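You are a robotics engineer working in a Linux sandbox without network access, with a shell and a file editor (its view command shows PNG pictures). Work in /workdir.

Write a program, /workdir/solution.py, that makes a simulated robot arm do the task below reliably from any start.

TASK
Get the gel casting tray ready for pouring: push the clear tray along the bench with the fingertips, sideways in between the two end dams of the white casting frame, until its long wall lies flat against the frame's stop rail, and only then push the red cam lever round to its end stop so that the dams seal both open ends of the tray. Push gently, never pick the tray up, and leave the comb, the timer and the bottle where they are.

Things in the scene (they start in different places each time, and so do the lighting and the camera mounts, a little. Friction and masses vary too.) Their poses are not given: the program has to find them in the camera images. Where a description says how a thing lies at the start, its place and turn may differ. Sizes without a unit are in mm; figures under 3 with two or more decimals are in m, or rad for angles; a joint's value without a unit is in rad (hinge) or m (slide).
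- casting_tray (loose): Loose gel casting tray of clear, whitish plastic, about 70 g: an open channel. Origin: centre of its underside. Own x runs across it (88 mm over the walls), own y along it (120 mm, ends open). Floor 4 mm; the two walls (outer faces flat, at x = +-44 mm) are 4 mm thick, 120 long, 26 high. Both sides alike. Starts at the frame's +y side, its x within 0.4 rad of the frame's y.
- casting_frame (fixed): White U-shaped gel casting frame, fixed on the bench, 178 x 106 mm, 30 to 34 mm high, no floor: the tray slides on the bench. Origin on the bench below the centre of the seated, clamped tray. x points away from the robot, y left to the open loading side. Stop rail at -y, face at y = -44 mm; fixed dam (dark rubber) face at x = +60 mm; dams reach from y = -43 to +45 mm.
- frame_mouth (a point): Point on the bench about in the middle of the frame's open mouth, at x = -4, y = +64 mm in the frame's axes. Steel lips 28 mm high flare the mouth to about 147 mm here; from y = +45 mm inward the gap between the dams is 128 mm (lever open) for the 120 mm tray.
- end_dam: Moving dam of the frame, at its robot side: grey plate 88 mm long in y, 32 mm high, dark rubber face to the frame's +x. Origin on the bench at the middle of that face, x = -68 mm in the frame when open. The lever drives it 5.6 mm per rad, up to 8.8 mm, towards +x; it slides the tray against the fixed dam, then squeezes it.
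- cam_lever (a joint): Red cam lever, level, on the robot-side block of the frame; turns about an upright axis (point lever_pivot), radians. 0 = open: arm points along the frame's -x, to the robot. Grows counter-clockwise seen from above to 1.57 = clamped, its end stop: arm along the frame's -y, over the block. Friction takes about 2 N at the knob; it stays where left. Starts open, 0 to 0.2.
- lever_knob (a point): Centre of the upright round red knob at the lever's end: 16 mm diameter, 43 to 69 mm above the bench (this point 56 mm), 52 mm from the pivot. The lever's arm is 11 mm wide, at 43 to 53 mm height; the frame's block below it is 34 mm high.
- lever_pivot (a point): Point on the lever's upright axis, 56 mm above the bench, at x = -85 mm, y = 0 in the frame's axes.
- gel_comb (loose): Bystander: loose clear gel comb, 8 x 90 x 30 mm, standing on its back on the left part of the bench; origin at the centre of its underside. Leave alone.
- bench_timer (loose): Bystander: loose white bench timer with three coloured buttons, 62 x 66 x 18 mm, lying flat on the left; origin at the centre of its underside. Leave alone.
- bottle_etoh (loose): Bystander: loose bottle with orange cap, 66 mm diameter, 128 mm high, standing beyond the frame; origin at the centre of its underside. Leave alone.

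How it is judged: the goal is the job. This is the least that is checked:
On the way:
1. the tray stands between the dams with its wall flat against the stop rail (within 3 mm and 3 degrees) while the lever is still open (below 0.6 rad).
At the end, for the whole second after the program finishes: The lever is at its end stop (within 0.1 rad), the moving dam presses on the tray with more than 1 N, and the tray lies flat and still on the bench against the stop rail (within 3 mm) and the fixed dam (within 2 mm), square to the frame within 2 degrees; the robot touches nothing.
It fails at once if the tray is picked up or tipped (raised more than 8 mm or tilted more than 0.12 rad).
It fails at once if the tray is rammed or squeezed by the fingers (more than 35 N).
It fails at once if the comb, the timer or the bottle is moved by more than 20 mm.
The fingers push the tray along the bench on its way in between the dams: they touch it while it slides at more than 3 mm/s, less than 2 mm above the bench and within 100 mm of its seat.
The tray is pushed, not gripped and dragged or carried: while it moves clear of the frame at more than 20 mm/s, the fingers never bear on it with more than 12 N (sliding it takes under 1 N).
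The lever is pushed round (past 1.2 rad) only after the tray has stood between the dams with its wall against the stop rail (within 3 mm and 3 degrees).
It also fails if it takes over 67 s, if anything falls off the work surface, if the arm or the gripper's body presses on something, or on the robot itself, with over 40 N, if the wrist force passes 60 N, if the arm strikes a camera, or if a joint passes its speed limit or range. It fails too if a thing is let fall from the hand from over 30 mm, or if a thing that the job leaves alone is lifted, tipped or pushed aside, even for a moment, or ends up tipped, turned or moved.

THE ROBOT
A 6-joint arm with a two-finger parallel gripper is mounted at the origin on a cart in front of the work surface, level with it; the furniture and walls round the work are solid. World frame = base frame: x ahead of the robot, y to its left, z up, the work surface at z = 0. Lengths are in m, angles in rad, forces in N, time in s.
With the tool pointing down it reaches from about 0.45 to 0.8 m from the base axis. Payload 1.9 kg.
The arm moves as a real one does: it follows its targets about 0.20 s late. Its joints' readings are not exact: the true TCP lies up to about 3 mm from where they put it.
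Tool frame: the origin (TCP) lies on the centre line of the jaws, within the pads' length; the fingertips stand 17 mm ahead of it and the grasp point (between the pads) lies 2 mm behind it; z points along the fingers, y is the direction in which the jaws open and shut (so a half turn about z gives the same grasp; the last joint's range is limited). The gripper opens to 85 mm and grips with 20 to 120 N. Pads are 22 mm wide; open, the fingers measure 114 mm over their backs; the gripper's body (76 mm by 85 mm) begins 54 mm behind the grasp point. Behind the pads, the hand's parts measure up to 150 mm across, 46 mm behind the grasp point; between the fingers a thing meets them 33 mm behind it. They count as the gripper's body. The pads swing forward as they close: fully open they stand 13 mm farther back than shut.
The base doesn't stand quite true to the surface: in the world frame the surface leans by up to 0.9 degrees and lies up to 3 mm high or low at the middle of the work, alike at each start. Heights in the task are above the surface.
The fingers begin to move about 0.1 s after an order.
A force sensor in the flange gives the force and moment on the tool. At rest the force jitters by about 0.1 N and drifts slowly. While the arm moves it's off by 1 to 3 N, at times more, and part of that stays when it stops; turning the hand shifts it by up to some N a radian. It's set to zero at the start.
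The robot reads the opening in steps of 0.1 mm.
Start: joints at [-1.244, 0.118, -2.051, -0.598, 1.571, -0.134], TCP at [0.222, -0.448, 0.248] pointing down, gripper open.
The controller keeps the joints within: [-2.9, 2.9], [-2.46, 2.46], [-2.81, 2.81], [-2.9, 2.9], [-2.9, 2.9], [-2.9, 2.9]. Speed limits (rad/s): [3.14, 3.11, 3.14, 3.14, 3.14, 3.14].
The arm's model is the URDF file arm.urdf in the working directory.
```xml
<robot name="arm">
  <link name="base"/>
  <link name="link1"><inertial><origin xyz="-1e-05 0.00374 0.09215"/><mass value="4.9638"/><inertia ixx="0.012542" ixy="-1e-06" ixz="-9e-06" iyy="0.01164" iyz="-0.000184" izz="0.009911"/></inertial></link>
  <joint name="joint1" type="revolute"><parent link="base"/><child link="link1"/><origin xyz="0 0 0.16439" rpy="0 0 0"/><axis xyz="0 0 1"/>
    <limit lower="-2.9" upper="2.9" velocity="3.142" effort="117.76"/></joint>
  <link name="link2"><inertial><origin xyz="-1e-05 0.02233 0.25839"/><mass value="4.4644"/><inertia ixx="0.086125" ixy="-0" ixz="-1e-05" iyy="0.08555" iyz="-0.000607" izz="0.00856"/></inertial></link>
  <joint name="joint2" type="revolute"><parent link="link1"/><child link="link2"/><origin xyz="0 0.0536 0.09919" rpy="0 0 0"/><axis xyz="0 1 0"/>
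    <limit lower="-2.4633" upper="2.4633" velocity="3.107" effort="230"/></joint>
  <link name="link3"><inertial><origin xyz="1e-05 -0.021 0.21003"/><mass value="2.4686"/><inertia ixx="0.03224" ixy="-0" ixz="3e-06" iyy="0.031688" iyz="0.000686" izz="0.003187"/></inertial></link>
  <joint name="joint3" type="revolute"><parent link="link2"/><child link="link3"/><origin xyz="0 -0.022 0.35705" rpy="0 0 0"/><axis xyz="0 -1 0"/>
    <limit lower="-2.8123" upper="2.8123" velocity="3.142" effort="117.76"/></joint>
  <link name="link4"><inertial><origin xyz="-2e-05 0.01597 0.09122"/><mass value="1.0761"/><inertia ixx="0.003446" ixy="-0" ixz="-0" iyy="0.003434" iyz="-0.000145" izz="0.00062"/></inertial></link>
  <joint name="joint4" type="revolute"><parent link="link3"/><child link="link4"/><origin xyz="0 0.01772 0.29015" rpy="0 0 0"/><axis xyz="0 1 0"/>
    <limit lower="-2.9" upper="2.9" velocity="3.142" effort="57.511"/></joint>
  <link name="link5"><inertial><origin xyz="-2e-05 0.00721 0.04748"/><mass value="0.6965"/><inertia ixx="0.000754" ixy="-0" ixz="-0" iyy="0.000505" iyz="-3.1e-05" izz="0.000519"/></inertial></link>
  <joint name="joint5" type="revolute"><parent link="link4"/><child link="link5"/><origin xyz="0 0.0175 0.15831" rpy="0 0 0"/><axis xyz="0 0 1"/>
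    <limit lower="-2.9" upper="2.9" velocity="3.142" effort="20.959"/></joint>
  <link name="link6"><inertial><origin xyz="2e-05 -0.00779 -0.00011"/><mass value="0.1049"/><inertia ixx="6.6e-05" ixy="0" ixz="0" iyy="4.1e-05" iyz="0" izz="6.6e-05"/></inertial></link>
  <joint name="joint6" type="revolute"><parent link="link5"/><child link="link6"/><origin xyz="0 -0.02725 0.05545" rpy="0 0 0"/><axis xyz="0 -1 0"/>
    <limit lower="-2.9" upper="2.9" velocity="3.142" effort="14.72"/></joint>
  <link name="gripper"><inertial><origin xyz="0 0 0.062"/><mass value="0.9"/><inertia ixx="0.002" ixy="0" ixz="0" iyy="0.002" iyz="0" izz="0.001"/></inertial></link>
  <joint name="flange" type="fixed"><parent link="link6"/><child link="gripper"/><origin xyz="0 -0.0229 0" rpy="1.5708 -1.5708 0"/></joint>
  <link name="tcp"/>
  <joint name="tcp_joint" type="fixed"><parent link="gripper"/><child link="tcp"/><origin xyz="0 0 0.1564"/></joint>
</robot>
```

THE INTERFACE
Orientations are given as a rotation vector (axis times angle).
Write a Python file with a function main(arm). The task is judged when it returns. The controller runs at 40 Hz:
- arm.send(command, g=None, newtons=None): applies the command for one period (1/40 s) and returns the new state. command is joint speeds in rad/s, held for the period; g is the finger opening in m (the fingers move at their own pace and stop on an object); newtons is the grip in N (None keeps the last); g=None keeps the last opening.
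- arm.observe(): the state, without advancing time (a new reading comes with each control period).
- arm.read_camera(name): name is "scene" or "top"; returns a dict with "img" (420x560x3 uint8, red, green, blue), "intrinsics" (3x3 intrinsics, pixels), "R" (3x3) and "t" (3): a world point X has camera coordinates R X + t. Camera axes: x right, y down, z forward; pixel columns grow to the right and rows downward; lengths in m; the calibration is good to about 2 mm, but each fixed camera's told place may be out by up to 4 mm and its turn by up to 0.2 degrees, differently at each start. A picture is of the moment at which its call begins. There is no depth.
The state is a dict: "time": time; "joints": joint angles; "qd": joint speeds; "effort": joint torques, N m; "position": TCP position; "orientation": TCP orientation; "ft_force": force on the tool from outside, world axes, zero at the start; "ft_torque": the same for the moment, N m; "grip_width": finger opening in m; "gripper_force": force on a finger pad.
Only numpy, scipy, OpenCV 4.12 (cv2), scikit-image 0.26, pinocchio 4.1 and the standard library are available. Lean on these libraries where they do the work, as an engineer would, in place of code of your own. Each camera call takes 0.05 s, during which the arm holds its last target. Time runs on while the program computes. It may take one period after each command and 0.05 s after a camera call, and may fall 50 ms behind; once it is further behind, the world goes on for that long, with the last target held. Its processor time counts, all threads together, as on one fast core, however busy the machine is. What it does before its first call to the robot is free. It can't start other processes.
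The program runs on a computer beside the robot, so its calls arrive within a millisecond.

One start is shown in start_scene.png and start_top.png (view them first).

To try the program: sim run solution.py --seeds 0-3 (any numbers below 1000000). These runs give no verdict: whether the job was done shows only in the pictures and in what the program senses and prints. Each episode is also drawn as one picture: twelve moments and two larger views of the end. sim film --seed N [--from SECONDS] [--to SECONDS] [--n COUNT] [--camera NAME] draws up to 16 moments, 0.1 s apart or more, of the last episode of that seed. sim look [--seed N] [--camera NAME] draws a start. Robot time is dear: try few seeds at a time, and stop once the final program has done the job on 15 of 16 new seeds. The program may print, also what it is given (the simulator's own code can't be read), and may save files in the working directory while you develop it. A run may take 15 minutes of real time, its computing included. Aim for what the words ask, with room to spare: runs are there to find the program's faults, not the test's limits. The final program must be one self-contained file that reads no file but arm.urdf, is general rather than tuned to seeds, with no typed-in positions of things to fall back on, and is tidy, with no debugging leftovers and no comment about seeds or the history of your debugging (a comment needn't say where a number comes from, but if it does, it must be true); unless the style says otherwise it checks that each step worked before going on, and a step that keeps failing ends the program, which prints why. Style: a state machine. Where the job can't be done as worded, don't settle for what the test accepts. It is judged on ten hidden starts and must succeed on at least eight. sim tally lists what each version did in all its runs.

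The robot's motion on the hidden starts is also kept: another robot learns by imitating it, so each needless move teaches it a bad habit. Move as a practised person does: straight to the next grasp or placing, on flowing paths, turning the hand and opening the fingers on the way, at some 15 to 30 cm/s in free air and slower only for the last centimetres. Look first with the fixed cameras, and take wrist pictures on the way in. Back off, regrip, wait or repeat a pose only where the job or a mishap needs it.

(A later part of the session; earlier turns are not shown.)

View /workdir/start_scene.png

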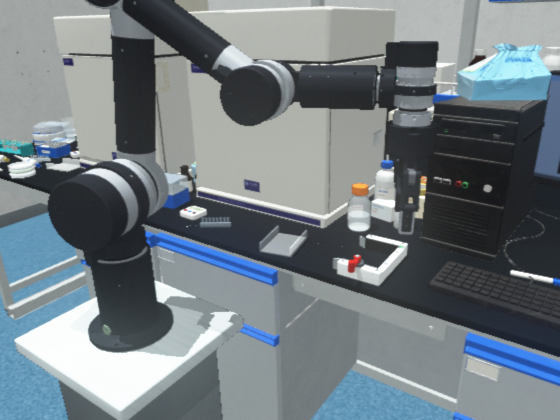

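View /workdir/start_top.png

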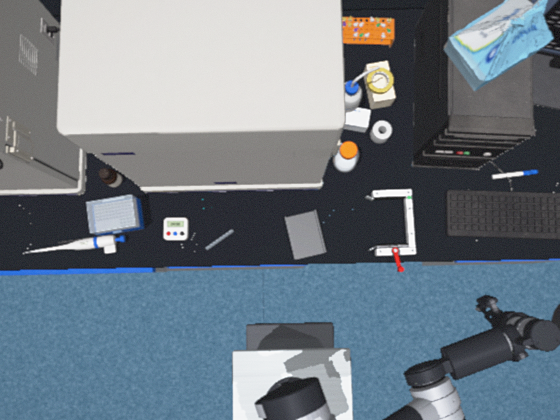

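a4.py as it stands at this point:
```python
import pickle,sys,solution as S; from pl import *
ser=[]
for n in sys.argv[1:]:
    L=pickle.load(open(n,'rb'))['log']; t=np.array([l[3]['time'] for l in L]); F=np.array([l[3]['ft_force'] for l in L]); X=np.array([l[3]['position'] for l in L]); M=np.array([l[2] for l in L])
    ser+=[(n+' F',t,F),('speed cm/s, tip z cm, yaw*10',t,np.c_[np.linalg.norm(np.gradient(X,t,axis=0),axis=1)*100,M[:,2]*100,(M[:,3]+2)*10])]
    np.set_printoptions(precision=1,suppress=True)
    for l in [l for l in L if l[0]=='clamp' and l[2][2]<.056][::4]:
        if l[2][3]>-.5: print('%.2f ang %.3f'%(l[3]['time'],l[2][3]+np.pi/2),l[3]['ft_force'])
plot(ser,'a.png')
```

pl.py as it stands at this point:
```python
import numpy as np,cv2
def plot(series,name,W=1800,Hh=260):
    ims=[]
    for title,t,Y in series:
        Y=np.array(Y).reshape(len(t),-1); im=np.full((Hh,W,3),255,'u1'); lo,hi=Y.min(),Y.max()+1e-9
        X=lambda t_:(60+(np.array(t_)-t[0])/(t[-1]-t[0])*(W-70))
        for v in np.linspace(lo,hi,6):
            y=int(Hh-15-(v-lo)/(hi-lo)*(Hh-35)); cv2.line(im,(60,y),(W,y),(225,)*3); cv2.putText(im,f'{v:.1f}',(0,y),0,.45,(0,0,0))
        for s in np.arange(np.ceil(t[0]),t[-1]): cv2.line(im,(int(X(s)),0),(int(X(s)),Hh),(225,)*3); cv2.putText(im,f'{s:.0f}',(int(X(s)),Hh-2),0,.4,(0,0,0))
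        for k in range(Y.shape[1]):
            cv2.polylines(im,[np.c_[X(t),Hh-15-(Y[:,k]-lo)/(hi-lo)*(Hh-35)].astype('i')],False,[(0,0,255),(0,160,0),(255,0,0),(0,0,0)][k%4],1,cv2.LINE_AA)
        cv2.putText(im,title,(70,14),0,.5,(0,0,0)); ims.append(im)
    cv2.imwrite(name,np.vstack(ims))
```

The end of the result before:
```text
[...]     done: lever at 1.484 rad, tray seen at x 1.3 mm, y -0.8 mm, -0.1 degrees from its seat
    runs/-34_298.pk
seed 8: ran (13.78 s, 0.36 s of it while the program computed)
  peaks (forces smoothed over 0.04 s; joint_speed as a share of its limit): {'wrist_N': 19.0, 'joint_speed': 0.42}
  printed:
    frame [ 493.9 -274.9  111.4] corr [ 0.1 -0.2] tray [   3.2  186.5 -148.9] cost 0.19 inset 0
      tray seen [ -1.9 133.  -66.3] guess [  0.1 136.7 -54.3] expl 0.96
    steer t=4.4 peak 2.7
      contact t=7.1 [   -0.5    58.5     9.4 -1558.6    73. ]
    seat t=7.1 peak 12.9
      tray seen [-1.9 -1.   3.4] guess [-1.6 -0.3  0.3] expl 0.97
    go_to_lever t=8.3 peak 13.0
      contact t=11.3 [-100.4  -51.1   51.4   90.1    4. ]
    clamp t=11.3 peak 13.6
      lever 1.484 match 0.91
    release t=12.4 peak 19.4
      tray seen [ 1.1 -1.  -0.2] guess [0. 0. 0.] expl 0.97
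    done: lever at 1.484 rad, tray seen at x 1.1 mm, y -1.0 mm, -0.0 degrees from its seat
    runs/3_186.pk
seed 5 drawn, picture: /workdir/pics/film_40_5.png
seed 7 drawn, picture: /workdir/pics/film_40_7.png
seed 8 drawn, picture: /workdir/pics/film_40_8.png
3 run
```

```bash
cd /workdir; cat > a6.py <<'E'
import pickle,sys,solution as S,numpy as np,cv2
ims=[]
for n in sys.argv[1:]:
    pics=pickle.load(open(n,'rb'))['pics']
    class A:
        def read_camera(s,n): return next(p[2] for p in pics if p[1]==n)
    v=S.Survey(A()); print([np.round(S.Picture(p[2]).fit_lever(v.frame_in_top),4) for p in pics[-2:]])
    P=S.Picture(pics[-1][2]); u0,v0=P.project(S.place(v.frame_in_top,[[-.04,-.01,.05]]))[0].astype(int); ims.append(cv2.resize(pics[-1][2]['img'][v0-50:v0+45,u0-35:u0+40],None,fx=6,fy=6,interpolation=cv2.INTER_CUBIC))
cv2.imwrite('b.png',np.hstack(ims)[...,::-1])
E
python3 a6.py runs/-12_176.pk runs/-34_298.pk runs/3_186.pk runs/-11_238.pk; python3 a4.py runs/-68_157.pk runs/-12_176.pk >/dev/null; sim film --seed 12 --from 2.5 --to 8 --n 12
```

View /workdir/b.png

View /workdir/a.png

```text
[array([1.4995, 0.9023]), array([1.4996, 0.8988])]
[array([1.484 , 0.9151]), array([1.4838, 0.916 ])]
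[array([1.4839, 0.9148]), array([1.4834, 0.9146])]
[array([1.4839, 0.9106]), array([1.4842, 0.9111])]
picture: /workdir/pics/part_0_12.png
```

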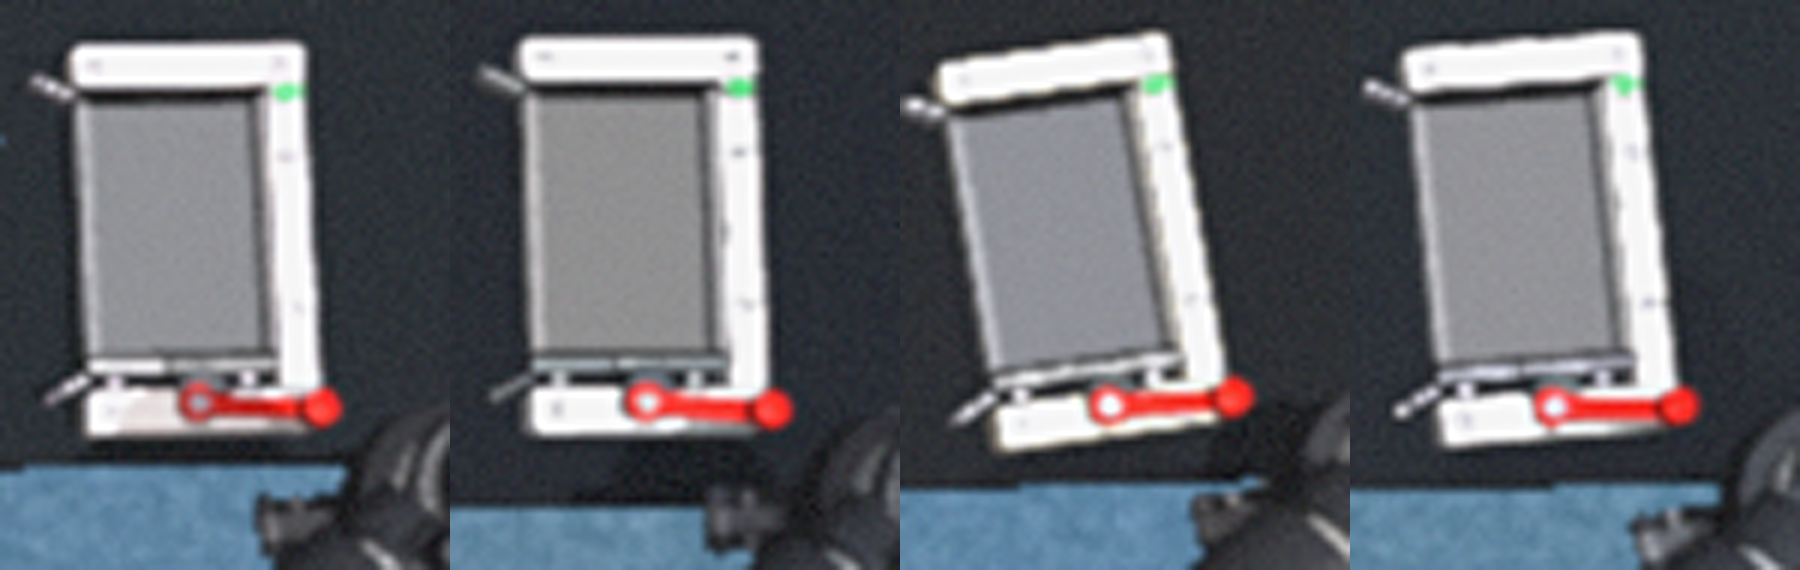

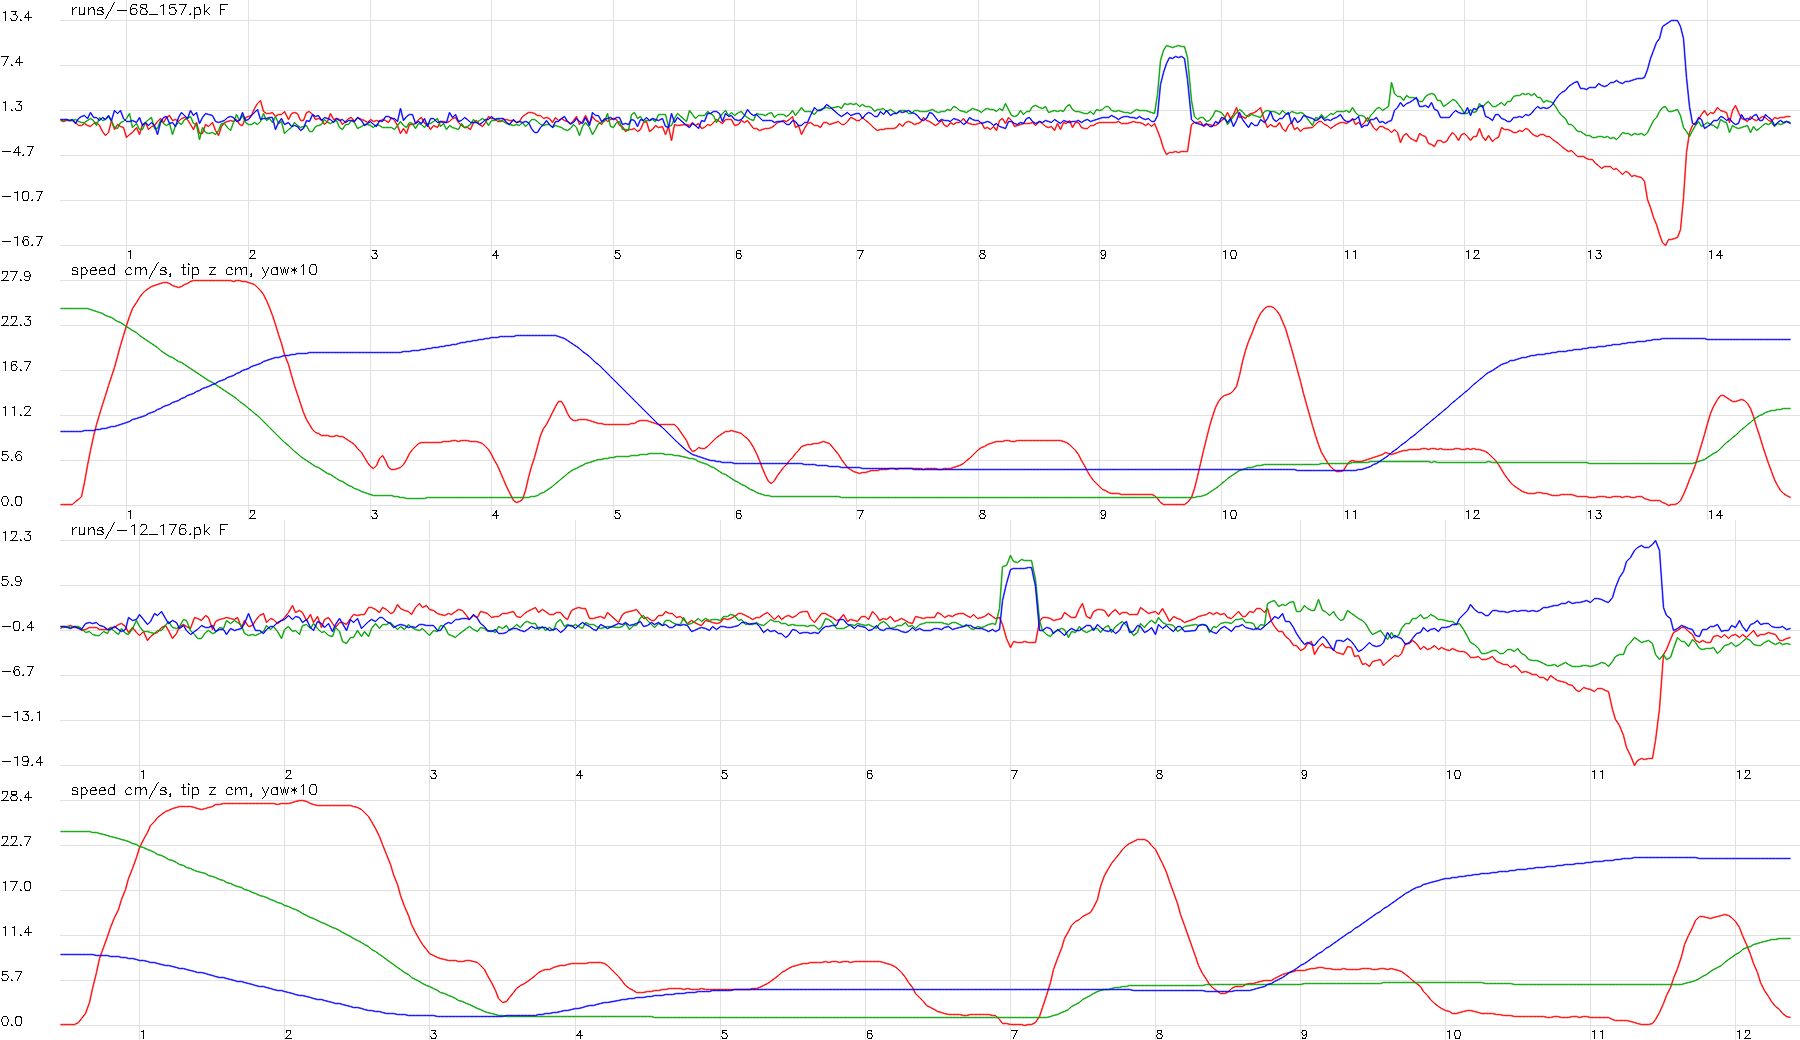

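```bash
cd /workdir; cat > a7.py <<'E'
import pickle,sys,solution as S,pinocchio as pin; from pl import *
m=pin.buildModelFromUrdf('arm.urdf'); d=m.createData(); ser=[]
for n in sys.argv[1:]:
    L=[l for l in pickle.load(open(n,'rb'))['log'] if l[0] in('line_up','steer')]; t=np.array([l[3]['time'] for l in L]); Q=np.array([l[3]['joints'] for l in L]); E=np.array([l[3]['effort']-pin.computeGeneralizedGravity(m,d,l[3]['joints']) for l in L])
    print(n,'q3 min',Q[:,2].min(),'r min',min(np.hypot(*l[3]['position'][:2]) for l in L)); ser+=[(n+' effort-gravity j1..j4',t,E[:,:4])]
plot(ser,'a.png')
E
python3 a7.py runs/-68_157.pk runs/-48_219.pk runs/-11_158.pk
```

View /workdir/a.png

View /workdir/pics/part_0_12.png

```text
runs/-68_157.pk q3 min -2.63346149262062 r min 0.3930888073215015
runs/-48_219.pk q3 min -2.6307840670622635 r min 0.3859729572084574
runs/-11_158.pk q3 min -2.583743329321019 r min 0.39881867583244335
```

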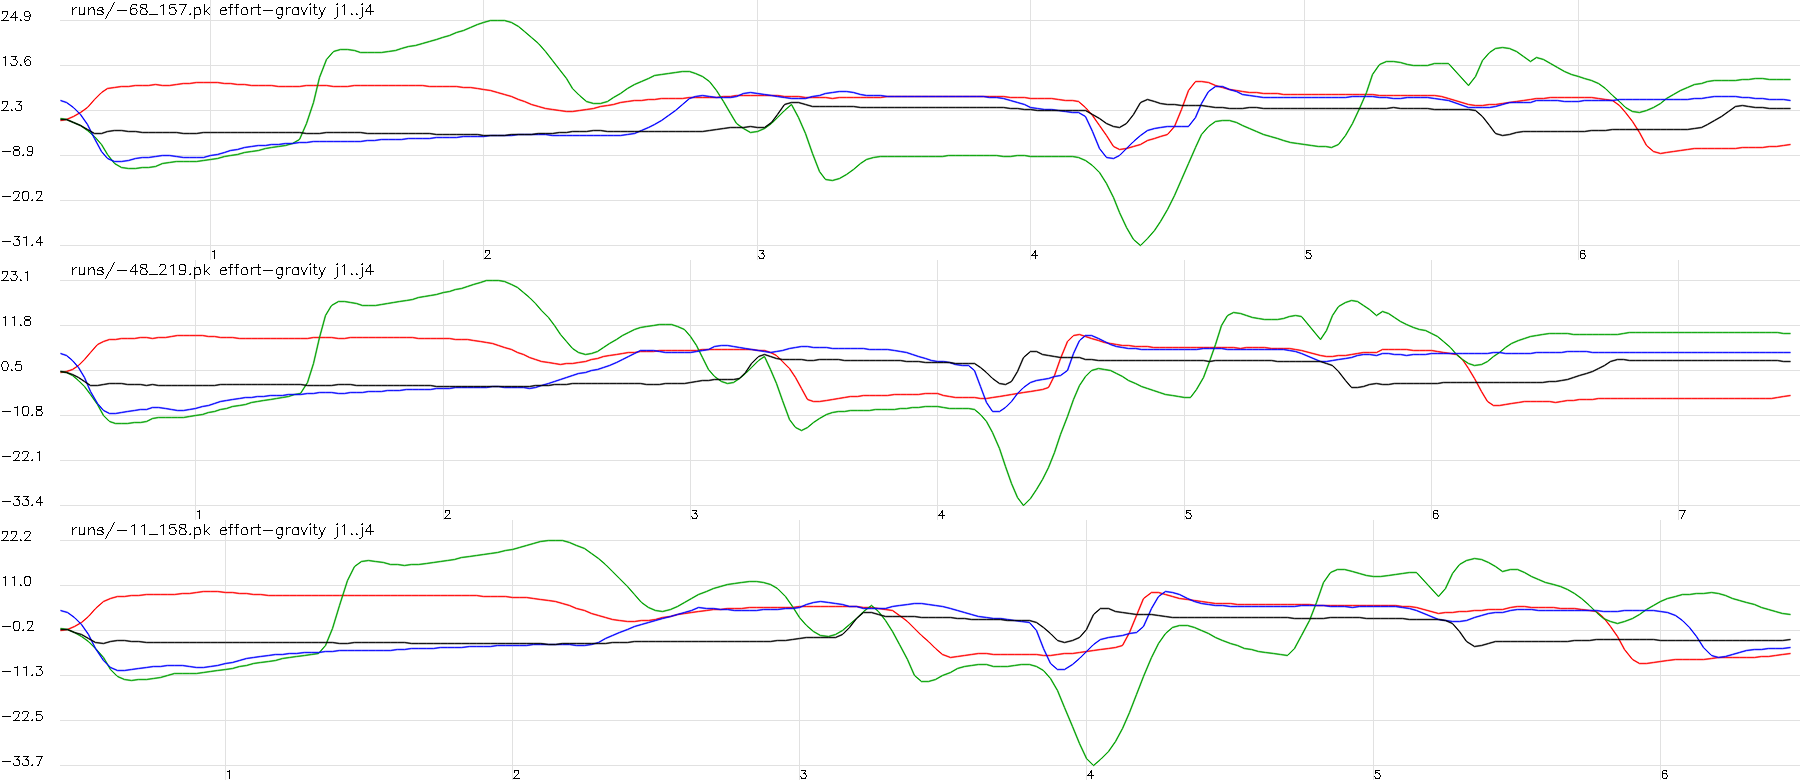

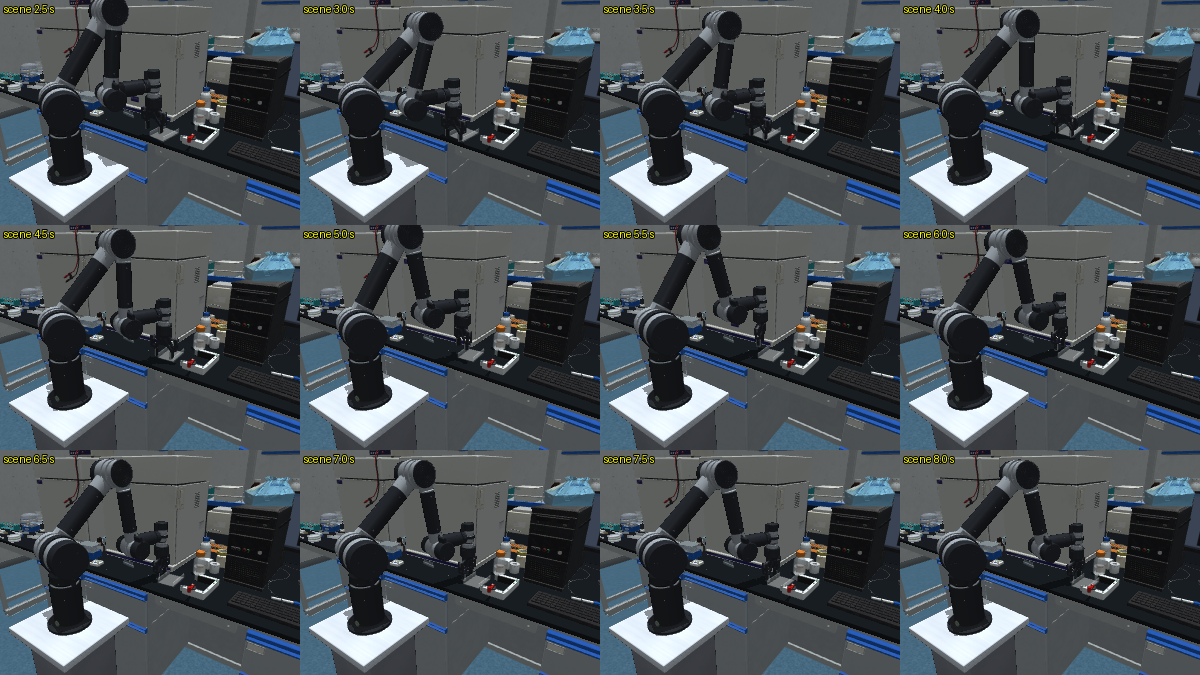

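```bash
cd /workdir; sim run solution.py --seeds 2000-2007 | grep -v 'printed\|drawn'
```

```text
seed 2000: ran (14.15 s, 0.33 s of it while the program computed)
  peaks (forces smoothed over 0.04 s; joint_speed as a share of its limit): {'wrist_N': 18.52, 'joint_speed': 0.42}
    done: lever at 1.488 rad, tray seen at x 0.9 mm, y -1.1 mm, 0.1 degrees from its seat
seed 2001: ran (13.87 s, 0.35 s of it while the program computed)
  peaks (forces smoothed over 0.04 s; joint_speed as a share of its limit): {'wrist_N': 17.98, 'joint_speed': 0.42}
    done: lever at 1.497 rad, tray seen at x 0.9 mm, y -0.9 mm, 0.1 degrees from its seat
seed 2002: ran (16.73 s, 0.31 s of it while the program computed)
  peaks (forces smoothed over 0.04 s; joint_speed as a share of its limit): {'wrist_N': 21.57, 'joint_speed': 0.53}
    done: lever at 1.484 rad, tray seen at x 1.2 mm, y -0.4 mm, 0.1 degrees from its seat
seed 2003: ran (14.98 s, 0.33 s of it while the program computed)
  peaks (forces smoothed over 0.04 s; joint_speed as a share of its limit): {'wrist_N': 18.4, 'joint_speed': 0.41}
    done: lever at 1.489 rad, tray seen at x 0.9 mm, y -1.1 mm, 0.1 degrees from its seat
seed 2004: ran (13.13 s, 0.33 s of it while the program computed)
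  peaks (forces smoothed over 0.04 s; joint_speed as a share of its limit): {'wrist_N': 18.02, 'joint_speed': 0.42}
    done: lever at 1.496 rad, tray seen at x 0.6 mm, y -1.1 mm, 0.2 degrees from its seat
seed 2005: ran (15.57 s, 0.3 s of it while the program computed)
  peaks (forces smoothed over 0.04 s; joint_speed as a share of its limit): {'wrist_N': 18.59, 'joint_speed': 0.53}
    done: lever at 1.488 rad, tray seen at x 0.6 mm, y -1.0 mm, 0.0 degrees from its seat
seed 2006: ran (15.74 s, 0.39 s of it while the program computed)
  peaks (forces smoothed over 0.04 s; joint_speed as a share of its limit): {'wrist_N': 22.38, 'joint_speed': 0.42}
    done: lever at 1.495 rad, tray seen at x 0.7 mm, y -1.4 mm, -0.1 degrees from its seat
seed 2007: ran (14.27 s, 0.32 s of it while the program computed)
  peaks (forces smoothed over 0.04 s; joint_speed as a share of its limit): {'wrist_N': 16.93, 'joint_speed': 0.42}
    done: lever at 1.487 rad, tray seen at x 0.9 mm, y -1.4 mm, 0.0 degrees from its seat
8 run
```

```bash
cd /workdir; sim run solution.py --seeds 2008-2015 | grep -v 'printed\|drawn'; sim tally solution.py
python3 - <<'E'
import glob,cv2,numpy as np
fs=sorted(glob.glob('/workdir/pics/film_*_20??.png'),key=lambda f:f[-8:]); print(len(fs))
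ims=[cv2.resize(cv2.imread(f)[675+150:675+310,130:490],None,fx=1.33,fy=1.33,interpolation=cv2.INTER_CUBIC) for f in fs]
cv2.imwrite('/workdir/a.png',np.vstack([np.hstack(ims[i:i+4]) for i in range(0,16,4)]))
E
```

View /workdir/a.png

```text
seed 2008: ran (16.27 s, 0.33 s of it while the program computed)
  peaks (forces smoothed over 0.04 s; joint_speed as a share of its limit): {'wrist_N': 21.61, 'joint_speed': 0.53}
    done: lever at 1.494 rad, tray seen at x 1.1 mm, y -0.5 mm, 0.0 degrees from its seat
seed 2009: ran (15.37 s, 0.4 s of it while the program computed)
  peaks (forces smoothed over 0.04 s; joint_speed as a share of its limit): {'wrist_N': 19.04, 'joint_speed': 0.42}
    done: lever at 1.493 rad, tray seen at x 0.9 mm, y -0.8 mm, 0.2 degrees from its seat
seed 2010: ran (14.18 s, 0.36 s of it while the program computed)
  peaks (forces smoothed over 0.04 s; joint_speed as a share of its limit): {'wrist_N': 18.62, 'joint_speed': 0.42}
    done: lever at 1.499 rad, tray seen at x 0.9 mm, y -0.8 mm, 0.2 degrees from its seat
seed 2011: ran (13.78 s, 0.31 s of it while the program computed)
  peaks (forces smoothed over 0.04 s; joint_speed as a share of its limit): {'wrist_N': 18.43, 'joint_speed': 0.42}
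    done: lever at 1.491 rad, tray seen at x 1.0 mm, y -0.7 mm, 0.1 degrees from its seat
seed 2012: ran (17.0 s, 0.33 s of it while the program computed)
  peaks (forces smoothed over 0.04 s; joint_speed as a share of its limit): {'wrist_N': 19.21, 'joint_speed': 0.53}
    done: lever at 1.490 rad, tray seen at x 1.1 mm, y 0.3 mm, 0.1 degrees from its seat
seed 2013: ran (15.12 s, 0.37 s of it while the program computed)
  peaks (forces smoothed over 0.04 s; joint_speed as a share of its limit): {'wrist_N': 17.96, 'joint_speed': 0.41}
    done: lever at 1.487 rad, tray seen at x 0.8 mm, y -1.6 mm, 0.0 degrees from its seat
seed 2014: ran (13.9 s, 0.33 s of it while the program computed)
  peaks (forces smoothed over 0.04 s; joint_speed as a share of its limit): {'wrist_N': 19.44, 'joint_speed': 0.43}
    done: lever at 1.494 rad, tray seen at x 0.7 mm, y -0.9 mm, 0.0 degrees from its seat
seed 2015: ran (13.12 s, 0.38 s of it while the program computed)
  peaks (forces smoothed over 0.04 s; joint_speed as a share of its limit): {'wrist_N': 18.18, 'joint_speed': 0.42}
    done: lever at 1.494 rad, tray seen at x 0.8 mm, y -0.9 mm, 0.0 degrees from its seat
8 run
versions 1-5: 20 runs
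version 6, e3.py: 2 runs, on seeds 0,11; peak wrist force 17 N, highest fall 0 mm, largest shift of a thing to be left alone 0 mm
version 7, dev.py: 5 runs, on seeds 0-1,11-13; peak wrist force 20 N, highest fall 0 mm, largest shift of a thing to be left alone 0 mm
version 8, st_far.py: 1 runs, on seeds 4; peak wrist force 19 N, highest fall 0 mm, largest shift of a thing to be left alone 0 mm
version 9, st_near.py: 1 runs, on seeds 6; peak wrist force 20 N, highest fall 0 mm, largest shift of a thing to be left alone 0 mm
version 10, e4.py: 1 runs, on seeds 6; peak wrist force 21 N, highest fall 0 mm, largest shift of a thing to be left alone 0 mm
version 11, e6.py: 1 runs, on seeds 6; peak wrist force 15 N, highest fall 0 mm, largest shift of a thing to be left alone 0 mm
version 12, e5.py: 3 runs, on seeds 2-3,6; peak wrist force 22 N, highest fall 0 mm, largest shift of a thing to be left alone 0 mm
version 13, e7.py: 1 runs, on seeds 6; peak wrist force 30 N, highest fall 0 mm, largest shift of a thing to be left alone 0 mm
version 14, st_f.py: 1 runs, on seeds 4; peak wrist force 12 N, highest fall 0 mm, largest shift of a thing to be left alone 0 mm
version 15, st_f.py: 1 runs, on seeds 4; peak wrist force 19 N, highest fall 0 mm, largest shift of a thing to be left alone 0 mm
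version 16, dev.py: 3 runs, on seeds 5,7-8; peak wrist force 22 N, highest fall 0 mm, largest shift of a thing to be left alone 0 mm
version 17, solution.py as it stands: 16 runs, on seeds 2000-2015; peak wrist force 22 N, highest fall 0 mm, largest shift of a thing to be left alone 0 mm
16
```

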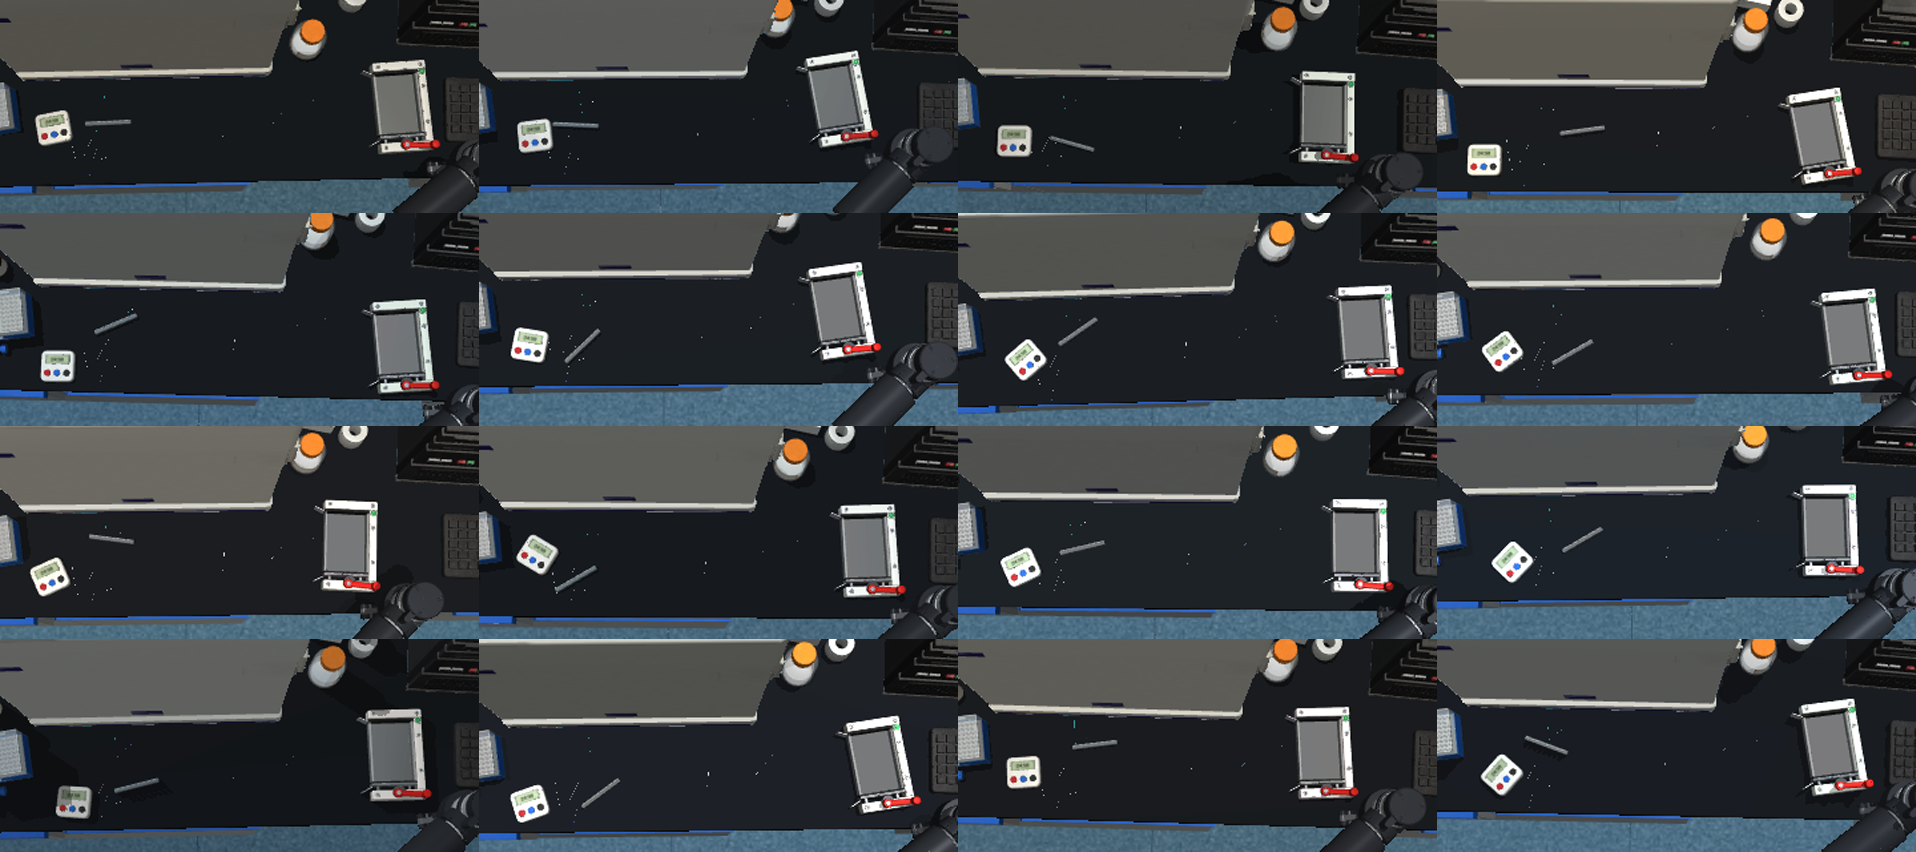

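```bash
cd /workdir; mkdir -p dev_scratch; for f in *; do case $f in solution.py|arm.urdf|start_*.png|pics|dev_scratch) ;; *) mv $f dev_scratch/;; esac; done; ls; grep -n -i 'seed\|debug\|print\|open(' solution.py; sim tally solution.py | tail -1
```

```text
arm.urdf
dev_scratch
pics
solution.py
start_scene.png
start_top.png
666:        print(f"done: lever at {self.lever:.3f} rad, tray seen at x {x / MM:.1f} mm, y {y / MM:.1f} mm, "
678:        print("stopped:", failure)
version 17, solution.py as it stands: 16 runs, on seeds 2000-2015; peak wrist force 22 N, highest fall 0 mm, largest shift of a thing to be left alone 0 mm
```

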